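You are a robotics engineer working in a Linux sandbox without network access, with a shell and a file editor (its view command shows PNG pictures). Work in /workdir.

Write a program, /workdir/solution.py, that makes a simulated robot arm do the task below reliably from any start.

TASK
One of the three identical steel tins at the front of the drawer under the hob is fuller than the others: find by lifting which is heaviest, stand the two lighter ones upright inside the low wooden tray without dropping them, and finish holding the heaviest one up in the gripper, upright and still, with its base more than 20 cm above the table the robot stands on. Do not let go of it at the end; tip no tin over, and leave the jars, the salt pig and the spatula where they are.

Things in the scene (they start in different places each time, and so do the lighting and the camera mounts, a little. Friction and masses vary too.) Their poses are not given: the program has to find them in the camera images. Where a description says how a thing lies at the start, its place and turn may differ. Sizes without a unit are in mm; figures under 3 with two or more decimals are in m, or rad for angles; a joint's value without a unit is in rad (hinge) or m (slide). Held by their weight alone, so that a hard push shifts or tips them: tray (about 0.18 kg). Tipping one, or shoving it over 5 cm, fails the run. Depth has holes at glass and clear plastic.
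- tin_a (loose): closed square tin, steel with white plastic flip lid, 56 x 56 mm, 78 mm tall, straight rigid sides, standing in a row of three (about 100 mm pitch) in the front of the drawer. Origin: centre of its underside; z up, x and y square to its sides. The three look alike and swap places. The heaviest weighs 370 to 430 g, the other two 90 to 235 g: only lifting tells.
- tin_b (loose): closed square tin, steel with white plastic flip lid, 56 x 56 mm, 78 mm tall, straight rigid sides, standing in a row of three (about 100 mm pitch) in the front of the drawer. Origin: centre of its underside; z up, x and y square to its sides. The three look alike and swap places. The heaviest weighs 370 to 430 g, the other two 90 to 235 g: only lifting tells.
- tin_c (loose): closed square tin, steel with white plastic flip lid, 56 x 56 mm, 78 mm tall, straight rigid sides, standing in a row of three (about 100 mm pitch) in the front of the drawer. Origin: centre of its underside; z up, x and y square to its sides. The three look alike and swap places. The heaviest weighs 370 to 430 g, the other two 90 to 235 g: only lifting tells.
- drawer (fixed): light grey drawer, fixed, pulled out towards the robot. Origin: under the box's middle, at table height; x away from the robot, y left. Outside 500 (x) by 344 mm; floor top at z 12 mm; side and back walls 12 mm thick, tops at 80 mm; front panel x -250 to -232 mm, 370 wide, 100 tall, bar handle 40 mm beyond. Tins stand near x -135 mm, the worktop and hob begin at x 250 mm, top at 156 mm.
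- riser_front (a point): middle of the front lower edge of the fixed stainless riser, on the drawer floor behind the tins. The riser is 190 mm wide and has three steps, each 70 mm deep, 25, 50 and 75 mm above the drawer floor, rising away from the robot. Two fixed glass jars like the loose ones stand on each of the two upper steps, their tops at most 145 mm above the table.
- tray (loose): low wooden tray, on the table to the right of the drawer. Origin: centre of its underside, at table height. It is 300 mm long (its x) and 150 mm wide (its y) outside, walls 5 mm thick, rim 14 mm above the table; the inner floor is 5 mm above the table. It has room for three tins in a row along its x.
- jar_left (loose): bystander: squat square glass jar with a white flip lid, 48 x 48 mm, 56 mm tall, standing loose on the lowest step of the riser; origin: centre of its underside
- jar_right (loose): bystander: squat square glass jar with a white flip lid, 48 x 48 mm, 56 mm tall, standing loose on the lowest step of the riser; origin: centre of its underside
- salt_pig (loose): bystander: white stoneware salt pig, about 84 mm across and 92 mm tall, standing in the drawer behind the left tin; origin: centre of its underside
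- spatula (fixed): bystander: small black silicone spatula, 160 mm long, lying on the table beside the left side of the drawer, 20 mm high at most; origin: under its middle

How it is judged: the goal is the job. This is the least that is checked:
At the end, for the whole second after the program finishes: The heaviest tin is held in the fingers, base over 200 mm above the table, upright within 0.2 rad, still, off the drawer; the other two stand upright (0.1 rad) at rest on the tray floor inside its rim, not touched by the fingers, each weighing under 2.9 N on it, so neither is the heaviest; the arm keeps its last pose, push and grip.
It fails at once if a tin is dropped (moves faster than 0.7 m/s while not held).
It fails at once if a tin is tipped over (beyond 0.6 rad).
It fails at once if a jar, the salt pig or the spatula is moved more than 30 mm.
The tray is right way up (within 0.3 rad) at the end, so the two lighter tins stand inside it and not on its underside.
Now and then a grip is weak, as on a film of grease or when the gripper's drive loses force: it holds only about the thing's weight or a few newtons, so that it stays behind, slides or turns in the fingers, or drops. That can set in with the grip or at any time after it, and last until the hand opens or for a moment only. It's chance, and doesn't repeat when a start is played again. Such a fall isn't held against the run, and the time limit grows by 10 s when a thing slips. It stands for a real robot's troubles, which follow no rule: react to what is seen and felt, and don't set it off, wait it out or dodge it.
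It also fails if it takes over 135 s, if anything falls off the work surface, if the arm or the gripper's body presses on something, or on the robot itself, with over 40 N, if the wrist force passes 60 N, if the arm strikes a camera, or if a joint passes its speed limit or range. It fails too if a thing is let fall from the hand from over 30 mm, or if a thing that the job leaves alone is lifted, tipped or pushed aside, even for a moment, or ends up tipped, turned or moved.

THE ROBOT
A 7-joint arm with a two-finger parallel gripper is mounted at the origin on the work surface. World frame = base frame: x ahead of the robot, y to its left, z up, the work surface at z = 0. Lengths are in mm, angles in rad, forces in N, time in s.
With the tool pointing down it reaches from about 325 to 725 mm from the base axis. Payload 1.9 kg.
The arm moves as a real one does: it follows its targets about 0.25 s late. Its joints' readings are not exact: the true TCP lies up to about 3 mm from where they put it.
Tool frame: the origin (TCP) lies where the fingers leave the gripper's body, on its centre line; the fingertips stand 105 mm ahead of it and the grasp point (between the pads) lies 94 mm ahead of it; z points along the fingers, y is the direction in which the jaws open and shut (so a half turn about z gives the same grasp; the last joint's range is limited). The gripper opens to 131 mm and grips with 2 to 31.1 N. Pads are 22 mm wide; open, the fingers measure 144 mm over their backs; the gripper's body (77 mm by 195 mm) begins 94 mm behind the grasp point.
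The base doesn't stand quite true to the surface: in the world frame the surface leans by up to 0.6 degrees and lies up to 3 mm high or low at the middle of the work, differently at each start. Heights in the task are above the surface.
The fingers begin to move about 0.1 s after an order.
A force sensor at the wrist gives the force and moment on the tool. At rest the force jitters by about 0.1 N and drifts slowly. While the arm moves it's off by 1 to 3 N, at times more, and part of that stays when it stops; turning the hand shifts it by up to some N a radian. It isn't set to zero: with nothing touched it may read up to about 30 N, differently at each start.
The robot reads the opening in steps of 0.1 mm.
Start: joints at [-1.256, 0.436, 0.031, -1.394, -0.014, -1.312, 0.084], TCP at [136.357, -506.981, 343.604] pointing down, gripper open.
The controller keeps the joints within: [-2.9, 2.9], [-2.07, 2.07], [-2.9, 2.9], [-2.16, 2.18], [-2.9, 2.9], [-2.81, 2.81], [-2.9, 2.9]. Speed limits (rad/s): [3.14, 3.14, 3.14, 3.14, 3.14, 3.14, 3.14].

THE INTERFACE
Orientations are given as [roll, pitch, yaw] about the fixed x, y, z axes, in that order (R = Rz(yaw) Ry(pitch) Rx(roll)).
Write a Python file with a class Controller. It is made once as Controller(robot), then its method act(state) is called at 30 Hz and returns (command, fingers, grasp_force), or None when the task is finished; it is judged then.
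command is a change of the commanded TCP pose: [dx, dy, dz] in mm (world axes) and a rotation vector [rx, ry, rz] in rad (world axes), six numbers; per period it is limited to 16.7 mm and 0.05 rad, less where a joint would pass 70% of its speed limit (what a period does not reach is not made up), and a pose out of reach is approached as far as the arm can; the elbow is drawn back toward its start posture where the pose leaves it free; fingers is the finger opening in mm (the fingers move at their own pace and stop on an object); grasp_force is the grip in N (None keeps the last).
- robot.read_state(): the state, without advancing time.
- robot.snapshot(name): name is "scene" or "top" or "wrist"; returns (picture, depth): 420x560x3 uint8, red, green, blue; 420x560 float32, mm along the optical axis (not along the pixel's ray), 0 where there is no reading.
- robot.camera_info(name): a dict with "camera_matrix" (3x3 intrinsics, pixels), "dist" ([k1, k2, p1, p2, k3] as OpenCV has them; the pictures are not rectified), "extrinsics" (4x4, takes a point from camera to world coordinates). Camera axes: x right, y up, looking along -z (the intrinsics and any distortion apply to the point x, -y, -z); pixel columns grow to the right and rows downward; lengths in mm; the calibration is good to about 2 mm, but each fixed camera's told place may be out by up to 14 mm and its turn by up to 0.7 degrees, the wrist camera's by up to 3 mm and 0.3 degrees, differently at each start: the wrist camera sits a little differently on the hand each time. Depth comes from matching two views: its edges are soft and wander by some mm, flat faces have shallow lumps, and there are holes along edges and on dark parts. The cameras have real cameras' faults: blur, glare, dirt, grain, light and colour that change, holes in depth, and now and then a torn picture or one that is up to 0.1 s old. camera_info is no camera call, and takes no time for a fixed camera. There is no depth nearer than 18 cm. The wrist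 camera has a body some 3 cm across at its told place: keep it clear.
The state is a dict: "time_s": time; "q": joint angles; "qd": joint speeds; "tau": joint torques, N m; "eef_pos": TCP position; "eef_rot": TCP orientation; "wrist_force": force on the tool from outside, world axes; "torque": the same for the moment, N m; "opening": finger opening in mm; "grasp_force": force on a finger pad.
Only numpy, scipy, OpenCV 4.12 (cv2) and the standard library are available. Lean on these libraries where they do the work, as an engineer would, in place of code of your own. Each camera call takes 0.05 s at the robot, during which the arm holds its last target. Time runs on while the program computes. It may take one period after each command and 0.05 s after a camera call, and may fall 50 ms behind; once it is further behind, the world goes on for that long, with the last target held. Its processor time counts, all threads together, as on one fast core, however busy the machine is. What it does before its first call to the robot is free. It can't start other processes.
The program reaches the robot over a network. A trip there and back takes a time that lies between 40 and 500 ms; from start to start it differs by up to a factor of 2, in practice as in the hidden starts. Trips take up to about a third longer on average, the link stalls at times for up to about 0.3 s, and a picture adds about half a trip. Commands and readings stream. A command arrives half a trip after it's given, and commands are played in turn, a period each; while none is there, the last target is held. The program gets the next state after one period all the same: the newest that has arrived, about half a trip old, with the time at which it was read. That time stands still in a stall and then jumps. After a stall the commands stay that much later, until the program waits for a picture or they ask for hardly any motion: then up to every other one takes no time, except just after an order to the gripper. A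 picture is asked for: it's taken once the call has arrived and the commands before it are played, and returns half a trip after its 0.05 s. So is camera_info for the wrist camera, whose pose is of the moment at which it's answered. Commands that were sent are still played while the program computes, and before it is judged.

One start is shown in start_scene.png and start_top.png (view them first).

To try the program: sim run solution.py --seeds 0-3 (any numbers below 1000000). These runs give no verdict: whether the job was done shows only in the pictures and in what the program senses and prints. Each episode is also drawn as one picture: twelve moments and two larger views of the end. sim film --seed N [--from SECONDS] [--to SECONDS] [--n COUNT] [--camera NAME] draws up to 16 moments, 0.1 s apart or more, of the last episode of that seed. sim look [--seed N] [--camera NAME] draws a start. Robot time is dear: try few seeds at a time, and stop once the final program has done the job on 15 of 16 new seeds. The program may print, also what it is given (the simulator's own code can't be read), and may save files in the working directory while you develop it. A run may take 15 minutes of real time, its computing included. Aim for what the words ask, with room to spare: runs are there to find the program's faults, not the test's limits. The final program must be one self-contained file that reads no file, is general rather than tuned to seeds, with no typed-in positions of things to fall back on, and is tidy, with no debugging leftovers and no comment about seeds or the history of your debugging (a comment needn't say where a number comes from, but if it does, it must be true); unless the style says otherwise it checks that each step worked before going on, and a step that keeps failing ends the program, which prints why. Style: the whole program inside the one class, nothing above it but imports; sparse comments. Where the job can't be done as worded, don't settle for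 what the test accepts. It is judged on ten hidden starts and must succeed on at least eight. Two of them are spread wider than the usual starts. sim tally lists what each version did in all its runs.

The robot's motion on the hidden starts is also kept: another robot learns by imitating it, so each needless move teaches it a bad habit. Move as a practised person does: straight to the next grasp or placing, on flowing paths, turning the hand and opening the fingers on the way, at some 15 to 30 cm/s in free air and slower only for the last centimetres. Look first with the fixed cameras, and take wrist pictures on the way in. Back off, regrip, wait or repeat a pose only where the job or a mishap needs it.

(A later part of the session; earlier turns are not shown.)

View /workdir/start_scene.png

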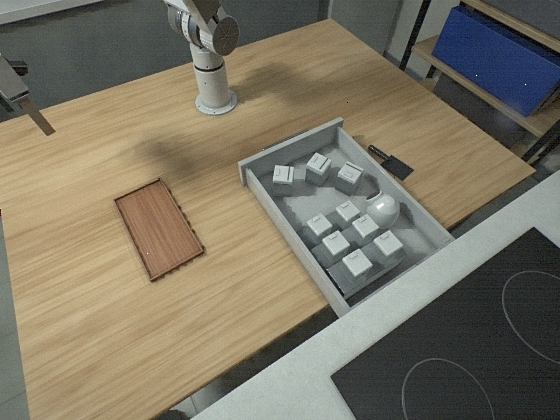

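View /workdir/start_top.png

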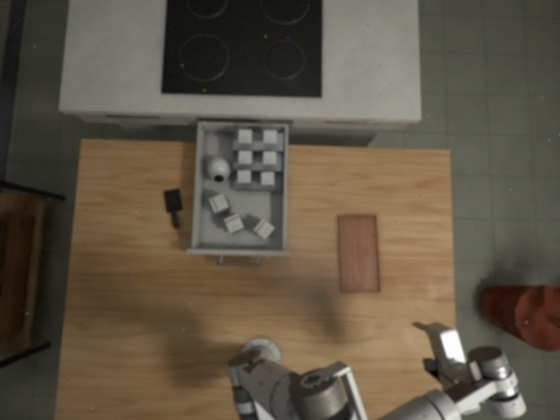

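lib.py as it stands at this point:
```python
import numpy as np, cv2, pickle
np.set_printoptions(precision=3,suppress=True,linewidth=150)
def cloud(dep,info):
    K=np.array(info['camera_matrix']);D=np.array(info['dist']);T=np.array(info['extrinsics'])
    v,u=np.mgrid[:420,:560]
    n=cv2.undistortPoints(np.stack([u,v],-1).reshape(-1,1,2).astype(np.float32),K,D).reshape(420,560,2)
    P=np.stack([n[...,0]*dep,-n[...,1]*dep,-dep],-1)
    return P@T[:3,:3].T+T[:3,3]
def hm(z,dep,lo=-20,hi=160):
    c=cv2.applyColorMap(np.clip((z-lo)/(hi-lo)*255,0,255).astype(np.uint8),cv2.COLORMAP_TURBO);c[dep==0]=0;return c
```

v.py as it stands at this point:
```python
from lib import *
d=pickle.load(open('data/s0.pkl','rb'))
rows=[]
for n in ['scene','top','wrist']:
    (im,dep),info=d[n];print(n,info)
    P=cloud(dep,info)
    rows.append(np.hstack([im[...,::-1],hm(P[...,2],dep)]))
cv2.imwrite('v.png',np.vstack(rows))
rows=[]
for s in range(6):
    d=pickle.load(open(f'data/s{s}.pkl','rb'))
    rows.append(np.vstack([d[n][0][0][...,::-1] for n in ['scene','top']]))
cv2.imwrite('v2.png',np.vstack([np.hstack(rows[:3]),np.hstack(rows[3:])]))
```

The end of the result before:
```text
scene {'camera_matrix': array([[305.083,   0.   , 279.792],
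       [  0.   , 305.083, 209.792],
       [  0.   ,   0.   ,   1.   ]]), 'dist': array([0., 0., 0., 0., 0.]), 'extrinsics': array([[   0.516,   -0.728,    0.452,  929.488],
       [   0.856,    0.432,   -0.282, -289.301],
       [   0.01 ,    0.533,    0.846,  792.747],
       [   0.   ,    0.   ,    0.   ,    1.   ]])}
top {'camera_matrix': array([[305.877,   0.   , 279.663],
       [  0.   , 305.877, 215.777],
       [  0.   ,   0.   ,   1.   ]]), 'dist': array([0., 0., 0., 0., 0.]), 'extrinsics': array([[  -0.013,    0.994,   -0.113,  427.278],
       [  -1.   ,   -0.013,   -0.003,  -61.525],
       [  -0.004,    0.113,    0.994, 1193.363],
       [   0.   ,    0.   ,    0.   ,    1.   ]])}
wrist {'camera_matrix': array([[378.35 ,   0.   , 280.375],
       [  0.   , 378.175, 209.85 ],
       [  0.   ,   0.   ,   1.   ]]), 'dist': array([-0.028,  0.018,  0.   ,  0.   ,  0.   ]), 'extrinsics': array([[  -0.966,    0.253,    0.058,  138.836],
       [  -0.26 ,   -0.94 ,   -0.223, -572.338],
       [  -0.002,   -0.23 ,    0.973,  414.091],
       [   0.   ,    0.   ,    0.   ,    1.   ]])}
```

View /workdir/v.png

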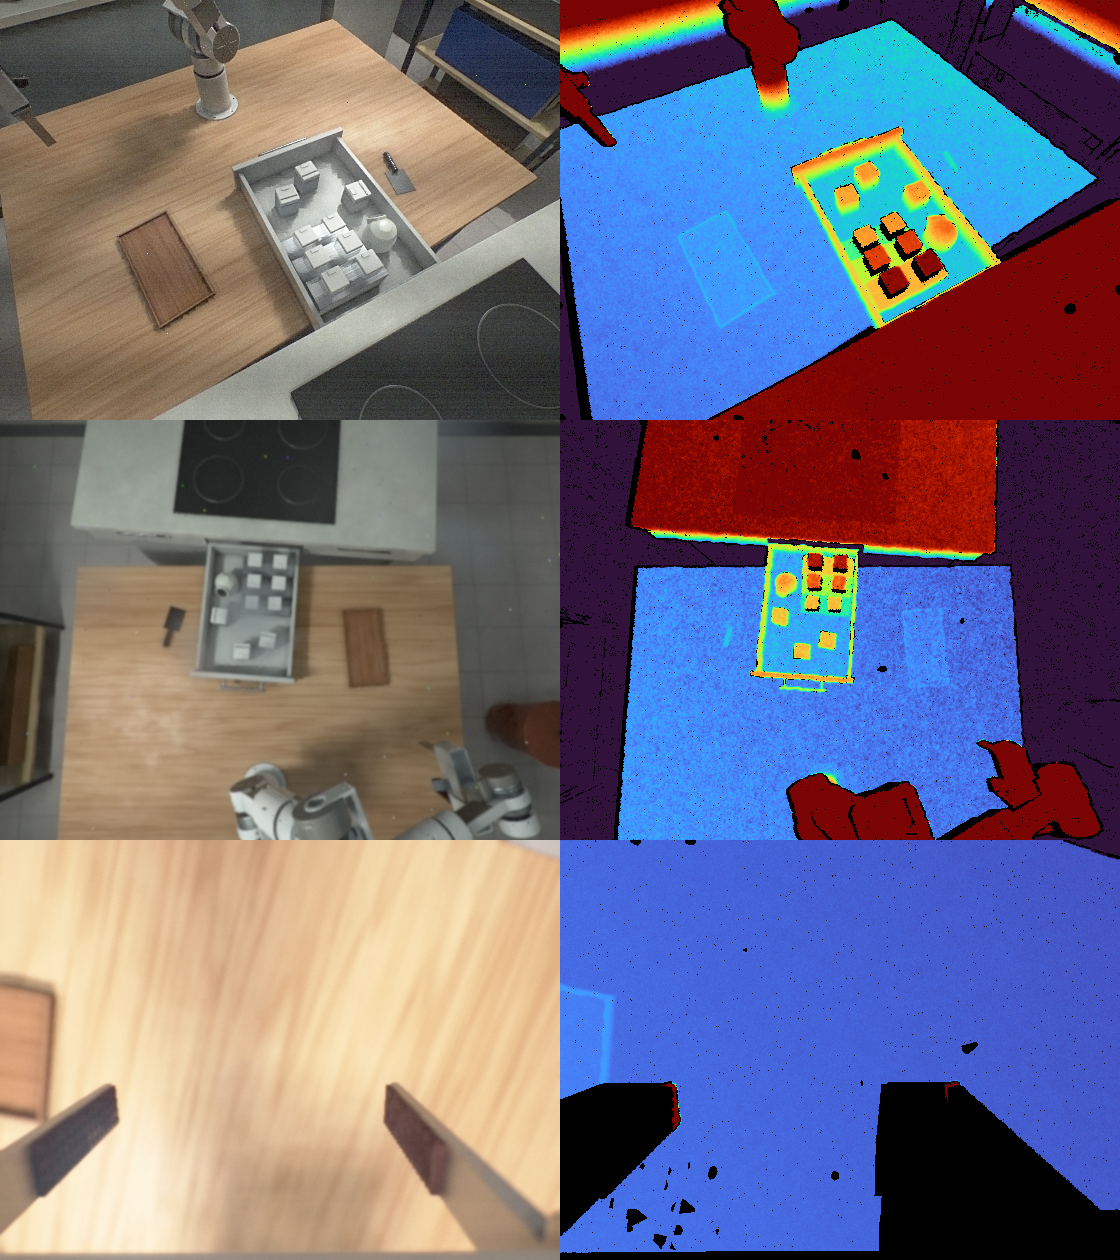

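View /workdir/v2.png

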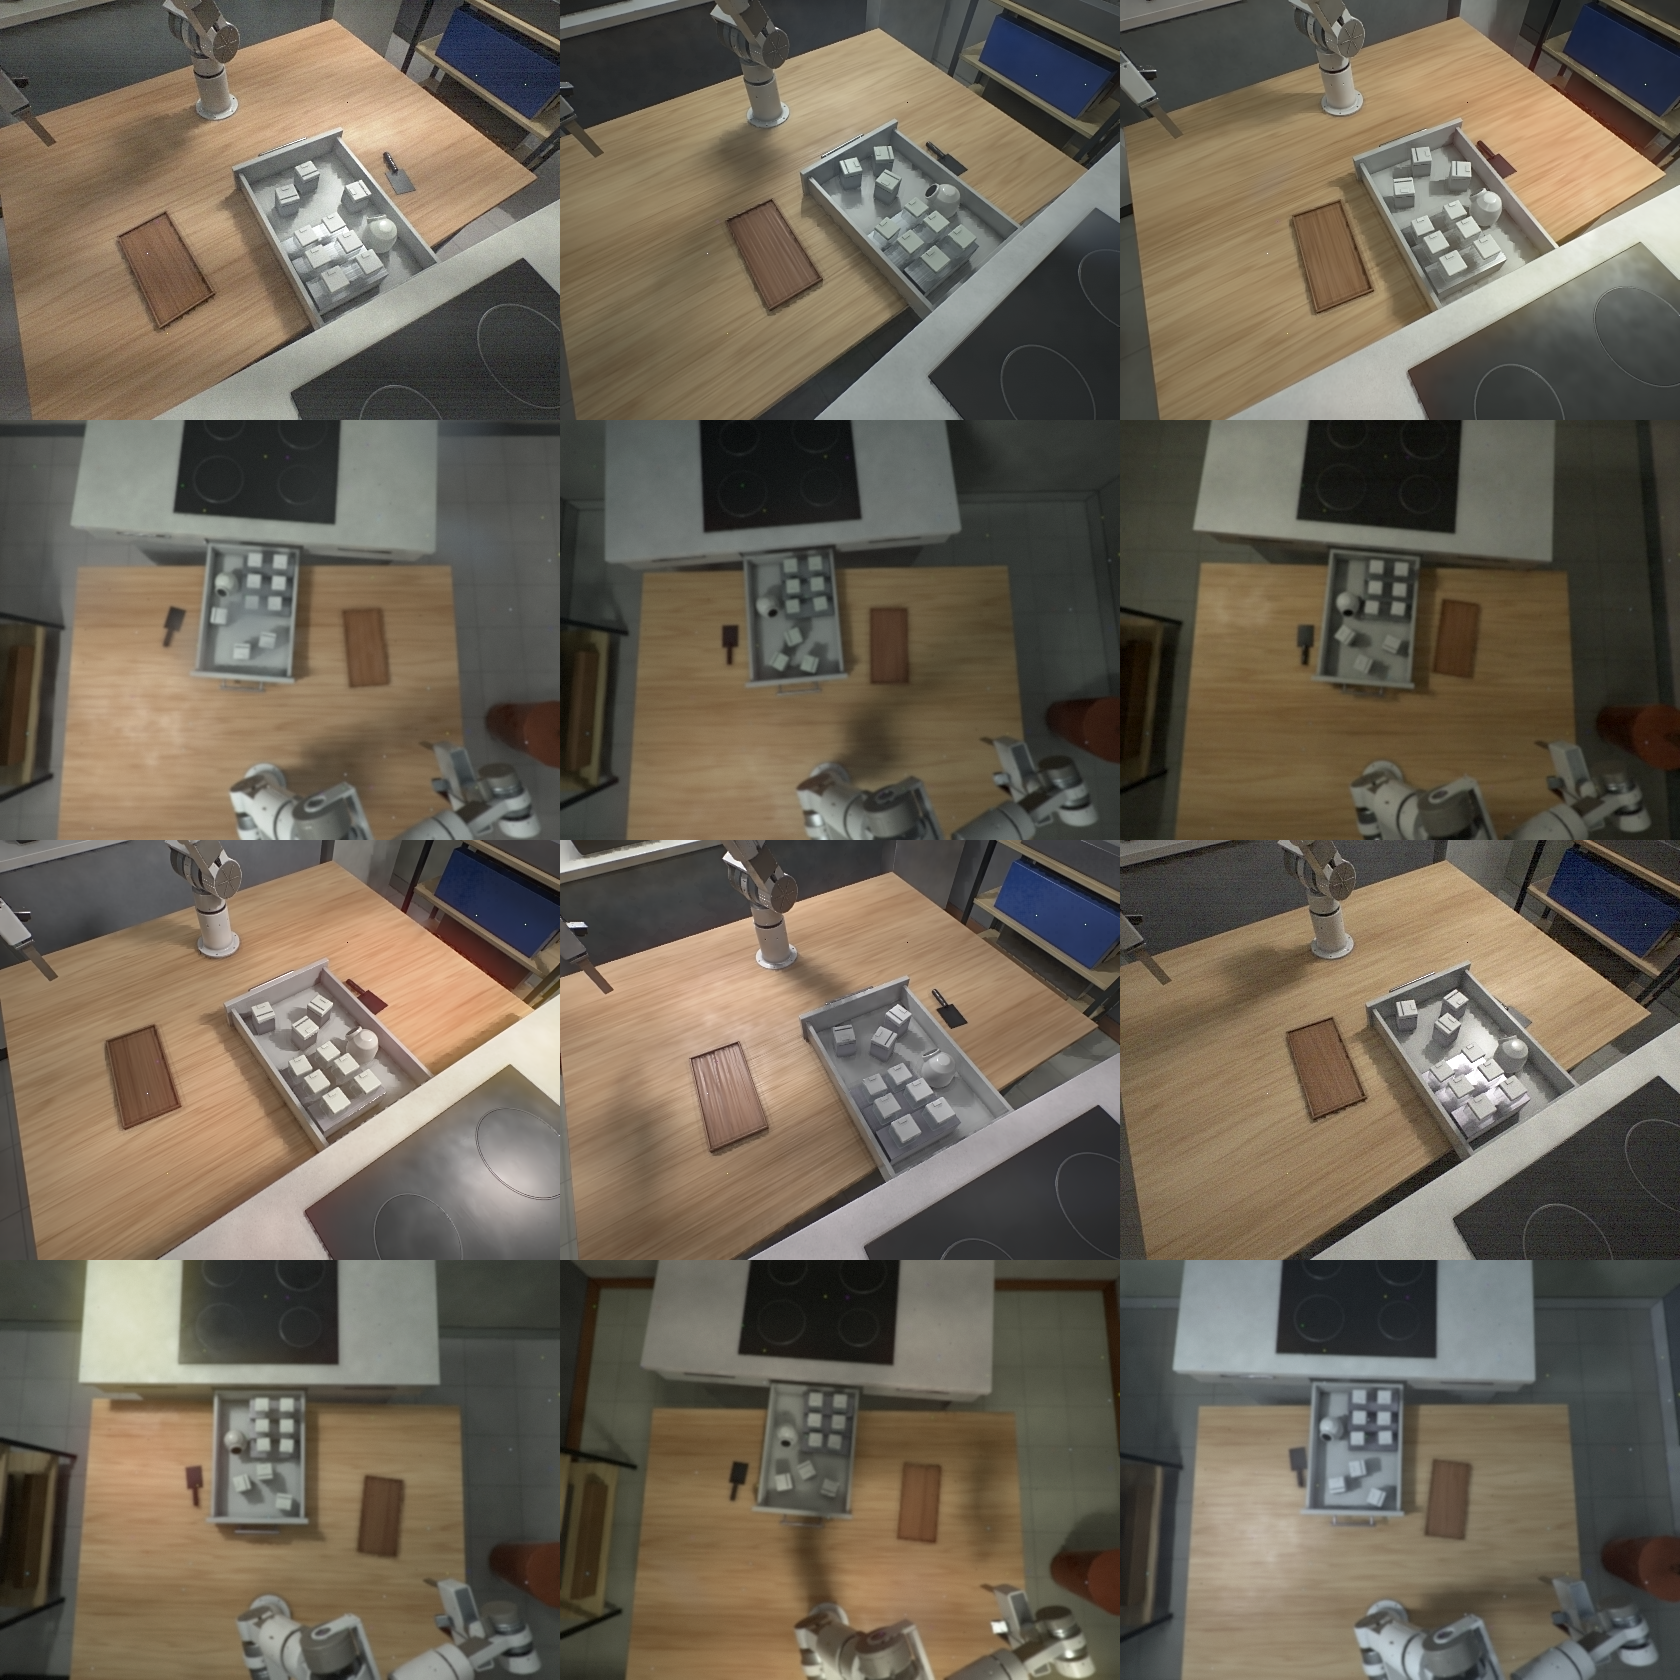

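```bash
cd /workdir; cat >> lib.py <<'E'
def plane(P,dep):
    Q=P[::4,::4][dep[::4,::4]>0]
    Q=Q[(abs(Q[:,2])<45)&(np.hypot(Q[:,0],Q[:,1])<800)&(Q[:,0]>100)]
    A=np.c_[Q[:,:2],np.ones(len(Q))]
    c=np.array([0,0,np.median(Q[:,2])])
    for t in (15,8,5,3,3):
        m=abs(A@c-Q[:,2])<t
        c=np.linalg.lstsq(A[m],Q[m,2],rcond=None)[0]
    return c,(A@c-Q[:,2])[m].std()
E
cat > v.py <<'E'
from lib import *
rows=[]
for s in range(4):
  r=[]
  for n in ['scene','top']:
    d=pickle.load(open(f'data/s{s}.pkl','rb'))
    (im,dep),info=d[n]
    P=cloud(dep,info);c,sd=plane(P,dep);print(n,c,sd)
    h=P[...,2]-P[...,0]*c[0]-P[...,1]*c[1]-c[2]
    o=np.zeros((500,850,3),np.uint8)
    m=dep>0;Q=P[m];H=h[m];idx=np.argsort(H)
    col=hm(np.interp(H,[-5,20,70,110],[0,100,140,255])[:,None],np.ones((len(H),1)),0,255)[:,0]
    for i in idx:
        cv2.circle(o,(int(300-Q[i,1]),int(750-Q[i,0])),2,col[i].tolist(),-1)
    r.append(o)
  rows.append(np.hstack(r))
cv2.imwrite('v.png',np.vstack(rows))
from scipy.spatial.transform import Rotation as R
for s in range(6):
    d=pickle.load(open(f'data/s{s}.pkl','rb'));st=d['st'];T=d['wrist'][1]['extrinsics']
    Rm=R.from_euler('xyz',st['eef_rot']).as_matrix()
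    print(Rm.T@(T[:3,3]-st['eef_pos']),(Rm.T@T[:3,:3]).ravel())
E
python3 v.py
```

View /workdir/v.png

```text
scene [-0.008  0.014 21.576] 1.555620438491361
top [0.001 0.007 8.155] 1.7020480394686526
scene [-0.005  0.006 -0.086] 1.5322701204862408
top [-0.008  0.01  -0.751] 1.6876451011926674
scene [ 0.003  0.018 -5.866] 1.5465551937484956
top [0.011 0.009 6.371] 1.6954541717756242
scene [  0.012  -0.001 -15.716] 1.5184749270506261
top [ 0.01  -0.005 -3.781] 1.719268937017504
[ 65.247  15.446 -73.199] [-0.001  0.975  0.224  1.     0.001  0.    -0.     0.224 -0.975]
[ 65.279  15.438 -73.309] [-0.001  0.975  0.224  1.     0.001  0.    -0.     0.224 -0.975]
[ 65.246  15.448 -73.199] [-0.001  0.975  0.224  1.     0.001  0.    -0.     0.224 -0.975]
[ 65.266  15.443 -73.232] [-0.001  0.975  0.224  1.     0.001  0.    -0.     0.224 -0.975]
[ 65.265  15.436 -73.231] [-0.001  0.975  0.224  1.     0.001  0.    -0.     0.224 -0.975]
[ 65.248  15.456 -73.277] [-0.001  0.975  0.224  1.     0.001  0.    -0.     0.224 -0.975]
```

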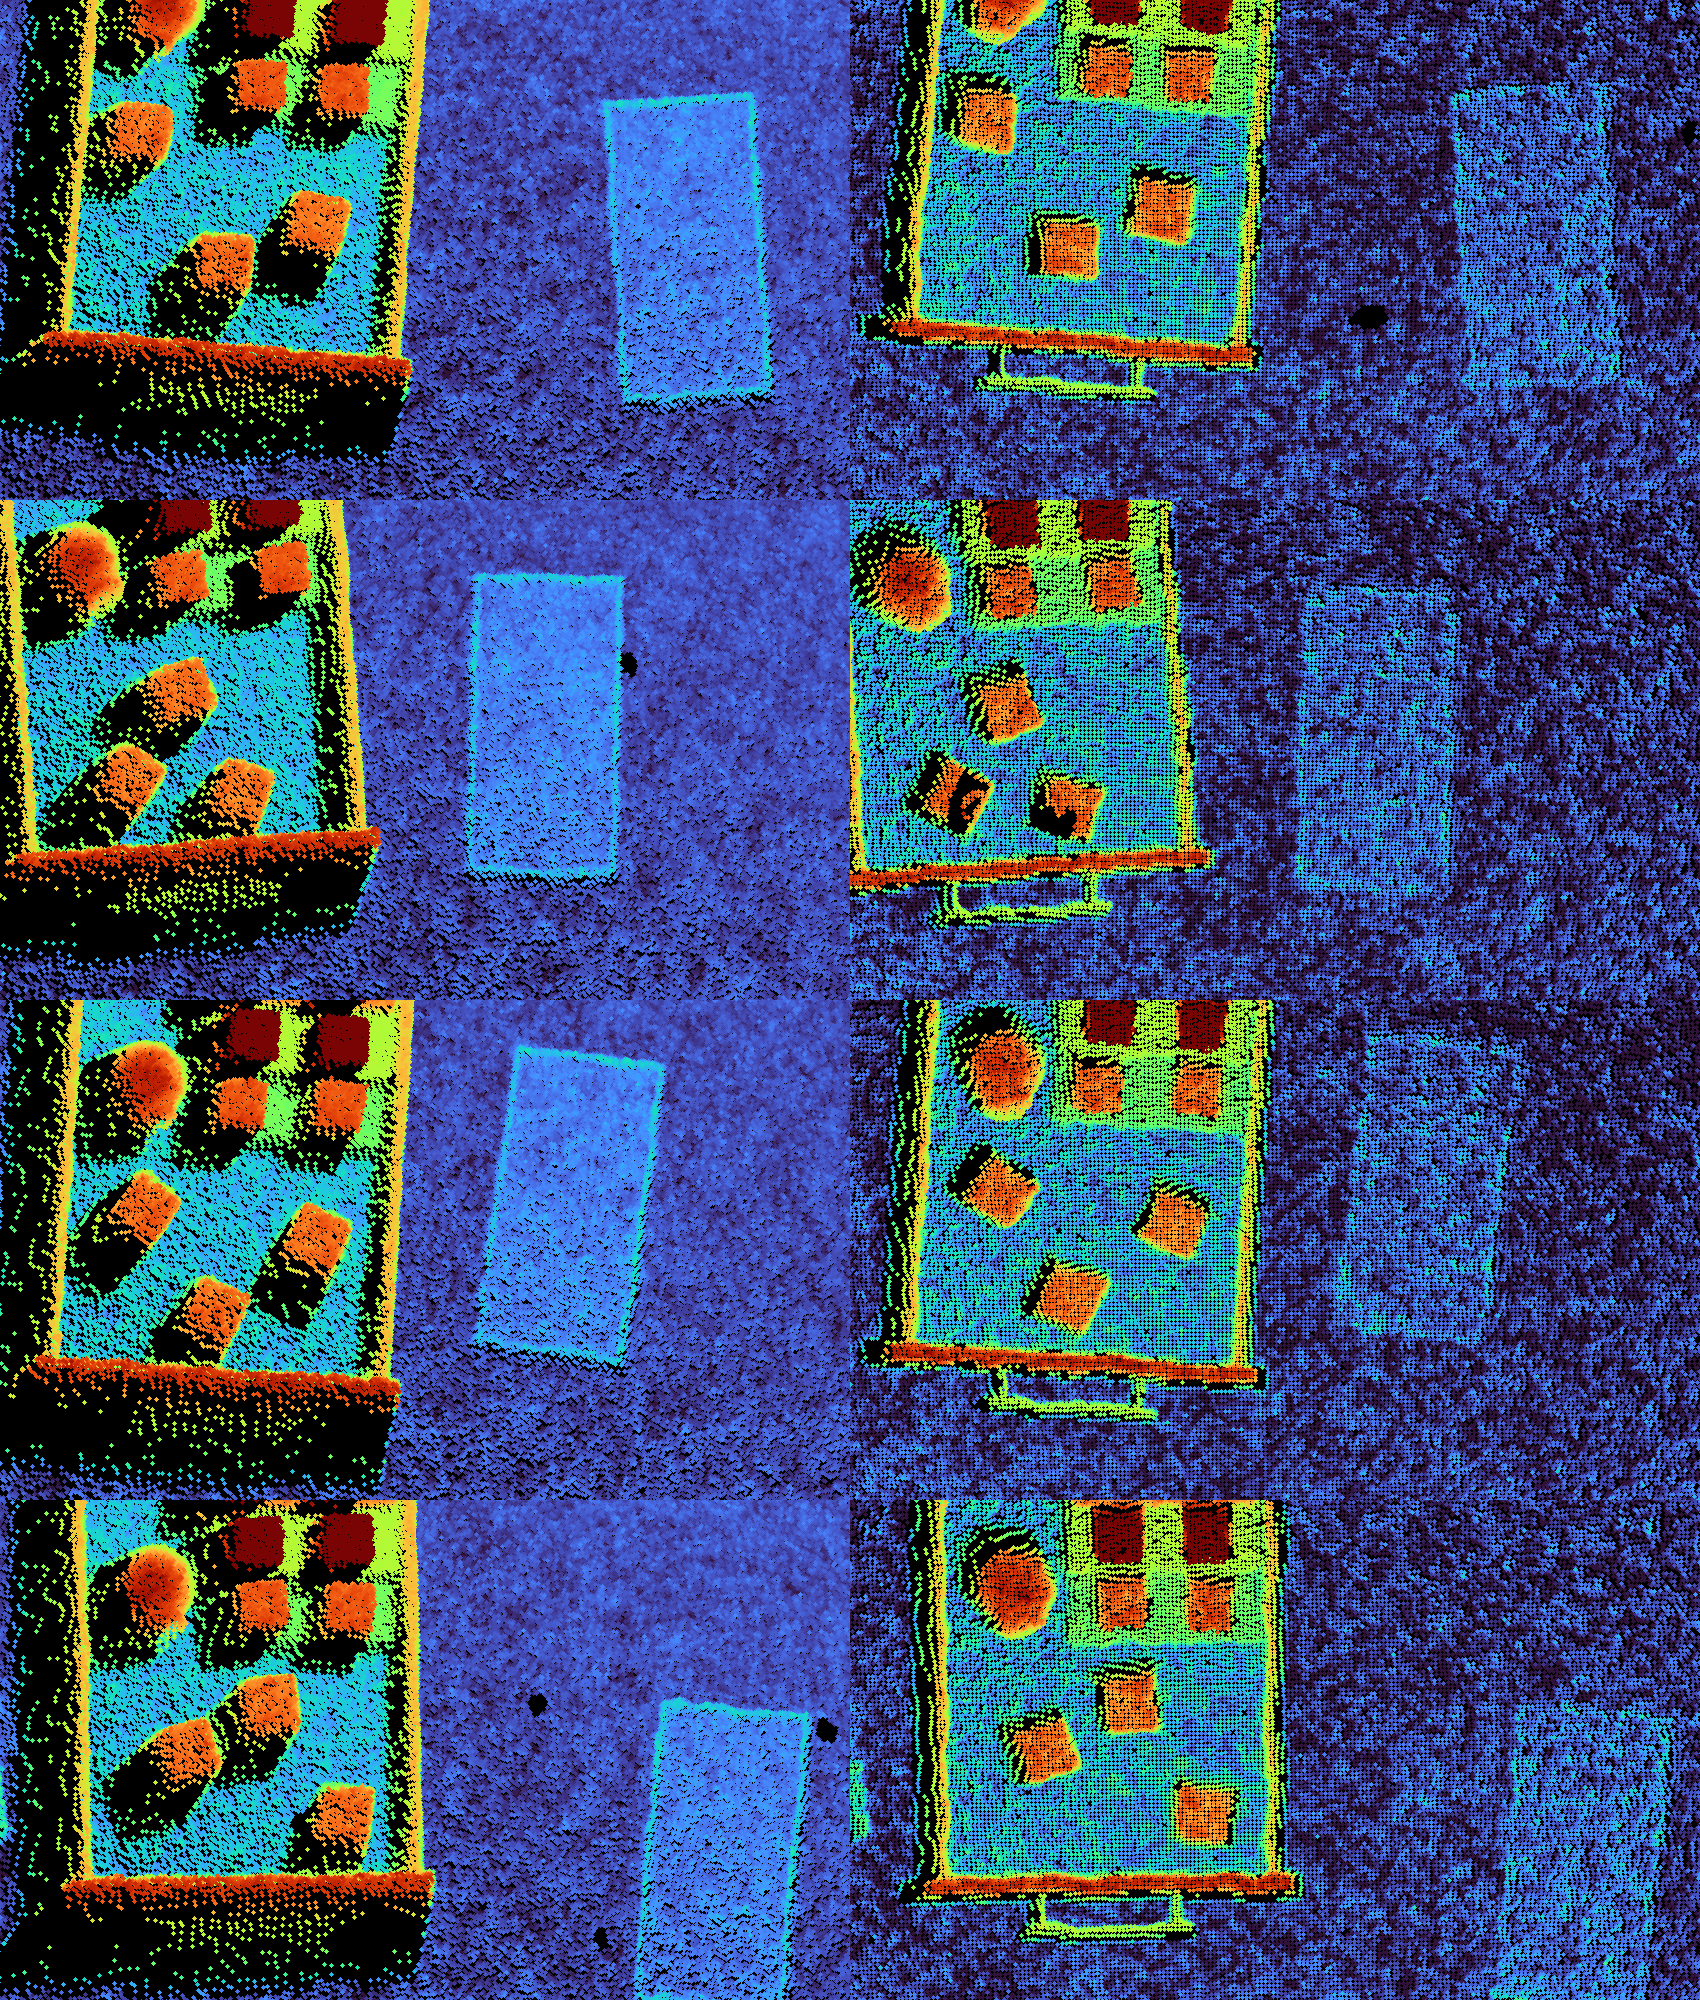

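```bash
cd /workdir; cat > core.py <<'E'
import cv2
import numpy as np
from scipy import ndimage
from scipy.spatial.transform import Rotation


class Controller:
    DT = 1 / 30
    TIN_W, TIN_H = 56.0, 78.0
    FINGER = 105.0
    FAST, ACCEL, TURN_RATE = 280.0, 700.0, 1.2

    def __init__(self, robot):
        self.robot = robot
        self.rays = {}
        self.state = robot.read_state()
        self.pos = np.array(self.state["eef_pos"], float)
        self.rot = Rotation.from_euler("xyz", self.state["eef_rot"])
        self.yaw = float(self.state["eef_rot"][2])
        self.fingers = float(self.state["opening"])
        self.grip=20.
        self.job = self.run()

    def act(self, state):
        self.state = state
        command = next(self.job, None)
        return None if command is None else (command, self.fingers, self.grip)

    def cloud(self, depth, info, pose):
        v, u = np.nonzero(depth > 0)
        rays = cv2.undistortPoints(np.c_[u, v].astype(np.float32)[:, None],
                                   np.asarray(info["camera_matrix"]), np.asarray(info["dist"]))[:, 0]
        local = np.c_[rays[:, 0], -rays[:, 1], -np.ones(len(u))] * depth[v, u, None]
        return local @ pose[:3, :3].T + pose[:3, 3]

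    def level(self, points):
        sample = points[::13]
        sample = sample[(abs(sample[:, 2]) < 50) & (sample[:, 0] > 100) & (np.hypot(*sample[:, :2].T) < 850)]
        design = np.c_[sample[:, :2], np.ones(len(sample))]
        plane = np.array([0, 0, np.median(sample[:, 2])])
        for band in (15, 8, 5, 3, 3):
            near = abs(design @ plane - sample[:, 2]) < band
            plane = np.linalg.lstsq(design[near], sample[near, 2], rcond=None)[0]
        return np.c_[points[:, :2], points[:, 2] - points[:, :2] @ plane[:2] - plane[2]]

    def blobs(self, points, cell):
        index = ((points[:, :2] - points[:, :2].min(0)) / cell).astype(int)
        grid = np.zeros(index.max(0) + 1, bool)
        grid[tuple(index.T)] = True
        label = ndimage.label(grid)[0][tuple(index.T)]
        return [points[label == k] for k in np.flatnonzero(np.bincount(label) > 60)]

    def box(self, points):
        centre, size, angle = cv2.minAreaRect(points[:, :2].astype(np.float32))
        return np.array(centre), max(size), min(size), np.radians(angle + 90 * (size[1] > size[0]))

    def step(self, pos, yaw):
        rot = Rotation.from_euler("xyz", [np.pi, 0, yaw])
        turn = (rot * self.rot.inv()).as_rotvec()
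        turn *= min(1, 0.048 / (np.linalg.norm(turn) + 1e-9))
        command = np.r_[pos - self.pos, turn]
        self.pos, self.yaw, self.rot = np.array(pos), yaw, Rotation.from_rotvec(turn) * self.rot
        return command

    def line(self, p, yaw, v):
        a,y0=self.pos.copy(),self.yaw
        n=int(max(np.linalg.norm(p-a)/v*1.5,abs(yaw-y0)/1.2*1.5,.2)*30)
        for i in range(1,n+1):
            s=i/n;s=s*s*(3-2*s)
            yield self.step(a+(p-a)*s,y0+(yaw-y0)*s)
    def hold(self,t):
        for _ in range(int(t*30)): yield np.zeros(6)
E
cat > exp_tail.py <<'E'

    def lids(self,P,cell):
        out=[]
        for b in self.blobs(P[(P[:,2]>82)&(P[:,2]<112)&(np.hypot(P[:,0],P[:,1])<900)&(P[:,0]>250)],cell):
            c,l,w,a=self.box(b)
            if 45<w and l<72: out.append((c,a,np.median(b[:,2]),l,w))
        return sorted(out,key=lambda t:t[0][0])[:3]
    def run(self):
        import pickle
        self.log=[];self.pics=[];self.tag=''
        for c in self.run2():
            self.log.append(dict(self.state,cmd=self.pos.copy(),yaw=self.yaw,tag=self.tag,fing=self.fingers));yield c
        pickle.dump((self.log,self.pics),open('/workdir/data/e%d.pkl'%self.key,'wb'))
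    def run2(self):
        r=self.robot
        info=r.camera_info('scene');im,dep=r.snapshot('scene')
        self.key=abs(hash(np.asarray(info['extrinsics']).round(3).sum()))%100000
        tins=self.lids(self.level(self.cloud(dep,info,info['extrinsics'])),5);print(tins)
        for c,a,*_ in tins:
            yaw=(a+np.pi/4)%(np.pi/2)-np.pi/4
            self.fingers=80;self.tag='go'
            yield from self.line(np.r_[c-20*np.array([np.cos(yaw),np.sin(yaw)]),310],yaw,280)
            yield from self.hold(.6)
            im,dep=r.snapshot('wrist');info=r.camera_info('wrist');self.pics.append((im,dep,info,r.read_state()))
            W=self.lids(self.cloud(dep,info,info['extrinsics']),3);print(W)
            c,a,z,*_=min(W,key=lambda t:np.linalg.norm(t[0]-c))
            yaw+=(a-yaw+np.pi/4)%(np.pi/2)-np.pi/4
            yield from self.line(np.r_[c,z+125],yaw,200)
            g=np.r_[c,z+60]
            yield from self.line(g,yaw,120)
            self.tag='pre';yield from self.hold(1.3)
            self.fingers=40;self.tag='close';yield from self.hold(1.5)
            self.tag='up';yield from self.line(g+[0,0,10],yaw,30)
            yield from self.hold(1.5)
            self.tag='up2';yield from self.line(g+[0,0,28],yaw,100)
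            yield from self.hold(1.5)
            im,dep=r.snapshot('wrist');self.pics.append((im,dep,info,r.read_state()))
            self.tag='dn';yield from self.line(g+[0,0,10],yaw,100)
            yield from self.hold(1.3)
            self.tag='dn2';yield from self.line(g,yaw,30)
            yield from self.hold(1.)
            self.fingers=80;self.tag='open';yield from self.hold(1.2)
            self.tag='away';yield from self.line(g+[0,0,90],yaw,200)
E
cat core.py exp_tail.py > exp.py; sim run exp.py --seeds 0-1; ls pics data
```

```text
seed 0: ran (51.98 s)
  peaks (forces smoothed over 0.04 s; joint_speed as a share of its limit): {'wrist_N': 4.7, 'joint_speed': 0.19}
  printed:
    [(array([486.43728638,  76.25623322]), np.float64(1.5665619006616707), np.float64(89.67464299786161), 58.03514099121094, 54.89583969116211), (array([526.75549316, -17.85815048]), np.float64(2.9261521093081435), np.float64(88.72279332572742), 57.9525260925293, 54.31345748901367), (array([617.94262695, 158.8583374 ]), np.float64(1.4204164084697193), np.float64(89.42232912345531), 58.00249481201172, 56.657283782958984)]
    [(array([488.91333008,  78.64827728]), np.float64(3.0817663375978173), np.float64(93.69845618459459), 57.97593307495117, 56.39207077026367), (array([528.8682251 , -15.12611389]), np.float64(1.3777433799008891), np.float64(92.07028873091843), 58.22966766357422, 56.7133903503418)]
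    [(array([492.96124268,  74.95590973]), np.float64(1.508632287998049), np.float64(94.53154626552714), 55.97694396972656, 53.976436614990234), (array([529.58898926, -15.34320831]), np.float64(2.938219291681456), np.float64(93.56270591160003), 57.24632263183594, 55.67095184326172)]
    [(array([527.01611328, -16.60084534]), np.float64(1.363656589314915), np.float64(90.93630807531324), 60.07099914550781, 57.306034088134766), (array([618.92272949, 163.1131897 ]), np.float64(2.9989625340367465), np.float64(93.7510489106304), 57.82595443725586, 55.67826461791992), (array([663.04882812, -42.31734085]), np.float64(1.5256044804670694), np.float64(93.55216575868133), 54.3376350402832, 48.98286437988281)]
seed 1: ran (50.95 s)
  peaks (forces smoothed over 0.04 s; joint_speed as a share of its limit): {'wrist_N': 4.19, 'joint_speed': 0.41}
  printed:
    [(array([457.97927856,  58.55968475]), np.float64(2.824425747253733), np.float64(88.10658496634304), 56.724151611328125, 52.074729919433594), (array([471.39505005, 170.39530945]), np.float64(2.6050644306362414), np.float64(88.79709294988365), 60.373809814453125, 50.47092819213867), (array([558.98016357, 119.77803802]), np.float64(1.9273843422717185), np.float64(88.97696812023278), 59.65665054321289, 55.73895263671875)]
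    [(array([451.21463013,  65.51893616]), np.float64(2.8381004136610173), np.float64(90.58523841140845), 57.44239044189453, 55.03013229370117), (array([465.43728638, 174.64808655]), np.float64(1.1062187270120156), np.float64(91.16534206718268), 59.65843200683594, 54.687496185302734), (array([552.97064209, 123.62875366]), np.float64(0.33441520203109476), np.float64(90.16869029949342), 57.04147720336914, 56.24409484863281)]
    [(array([451.70324707,  69.77729797]), np.float64(1.2795429099716888), np.float64(89.80274640652866), 57.11573028564453, 56.58100509643555), (array([464.01846313, 178.98236084]), np.float64(2.6227956240159345), np.float64(90.4019106952502), 57.61341857910156, 55.51117706298828), (array([552.16369629, 124.95588684]), np.float64(1.9126783001532737), np.float64(89.47245528985383), 56.79864501953125, 56.517234802246094)]
    [(array([464.7611084 , 179.97116089]), np.float64(2.6187740510328332), np.float64(90.47399033480445), 58.54505920410156, 55.91464614868164), (array([551.32781982, 123.45152283]), np.float64(0.3360312747595821), np.float64(89.79986314305762), 56.41642761230469, 55.63782501220703), (array([666.5446167 , 123.41969299]), np.float64(0.104631929060336), np.float64(91.36105686023757), 49.946746826171875, 48.09644317626953)]
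seed 0 drawn, picture: /workdir/pics/film_8_0.png
seed 1 drawn, picture: /workdir/pics/film_8_1.png
2 run
data:
e1020.pkl
e65800.pkl
s0.pkl
s1.pkl
s2.pkl
s3.pkl
s4.pkl
s5.pkl

pics:
film_8_0.png
film_8_1.png
```

```bash
cd /workdir; cat >> lib.py <<'E'
def plot(t,ys,w=1800,h=220,title='',tags=None,lim=None):
    o=np.full((h,w,3),255,np.uint8);ys=[np.asarray(y,float) for y in ys]
    lo,hi=lim or (min(y.min() for y in ys),max(y.max() for y in ys)+1e-6)
    X=lambda x:40+(x-t[0])/(t[-1]-t[0])*(w-45);Y=lambda y:h-12-(y-lo)/(hi-lo)*(h-24)
    st=10**np.floor(np.log10((hi-lo)/1.5))
    for g in np.arange(np.ceil(lo/st)*st,hi,st):
        cv2.line(o,(40,int(Y(g))),(w,int(Y(g))),(220,220,220));cv2.putText(o,'%.3g'%g,(0,int(Y(g))+4),0,.35,(0,0,0))
    for g in range(int(t[0])+1,int(t[-1])+1):
        cv2.line(o,(int(X(g)),0),(int(X(g)),h),(235,235,235));cv2.putText(o,str(g),(int(X(g)),h-2),0,.3,(0,0,0))
    for y,c in zip(ys,[(0,0,255),(0,160,0),(255,0,0),(0,0,0),(200,0,200)]):
        cv2.polylines(o,[np.c_[X(t),Y(y)].astype(np.int32)],False,c)
    cv2.putText(o,title,(45,12),0,.5,(0,0,0));return o
E
cat > v.py <<'E'
from lib import *
rows=[];ims=[]
for k in (1020,65800):
    L,pics=pickle.load(open(f'data/e{k}.pkl','rb'))
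    A=lambda n:np.array([l[n] for l in L]);t=A('time_s');F=A('wrist_force');F=F-F[0]
    rows+=[plot(t,F.T,title='F',h=330),plot(t,[A('cmd')[:,2],A('eef_pos')[:,2]],title='z',lim=(145,190),h=150),plot(t,(A('eef_pos')-A('cmd')).T,lim=(-9,9),title='err',h=200),plot(t,[A('opening'),A('grasp_force'),A('fing')],h=120,lim=(0,90)),plot(t,(A('torque')-A('torque')[0]).T,h=120)]
    ims.append(np.hstack([p[0][...,::-1] for p in pics[:3]]));ims.append(np.hstack([hm(cloud(p[1],p[2])[...,2],p[1]) for p in pics[:3]]))
cv2.imwrite('v.png',np.vstack(rows));cv2.imwrite('v2.png',np.vstack(ims))
E
python3 v.py
```

View /workdir/v.png

View /workdir/v2.png

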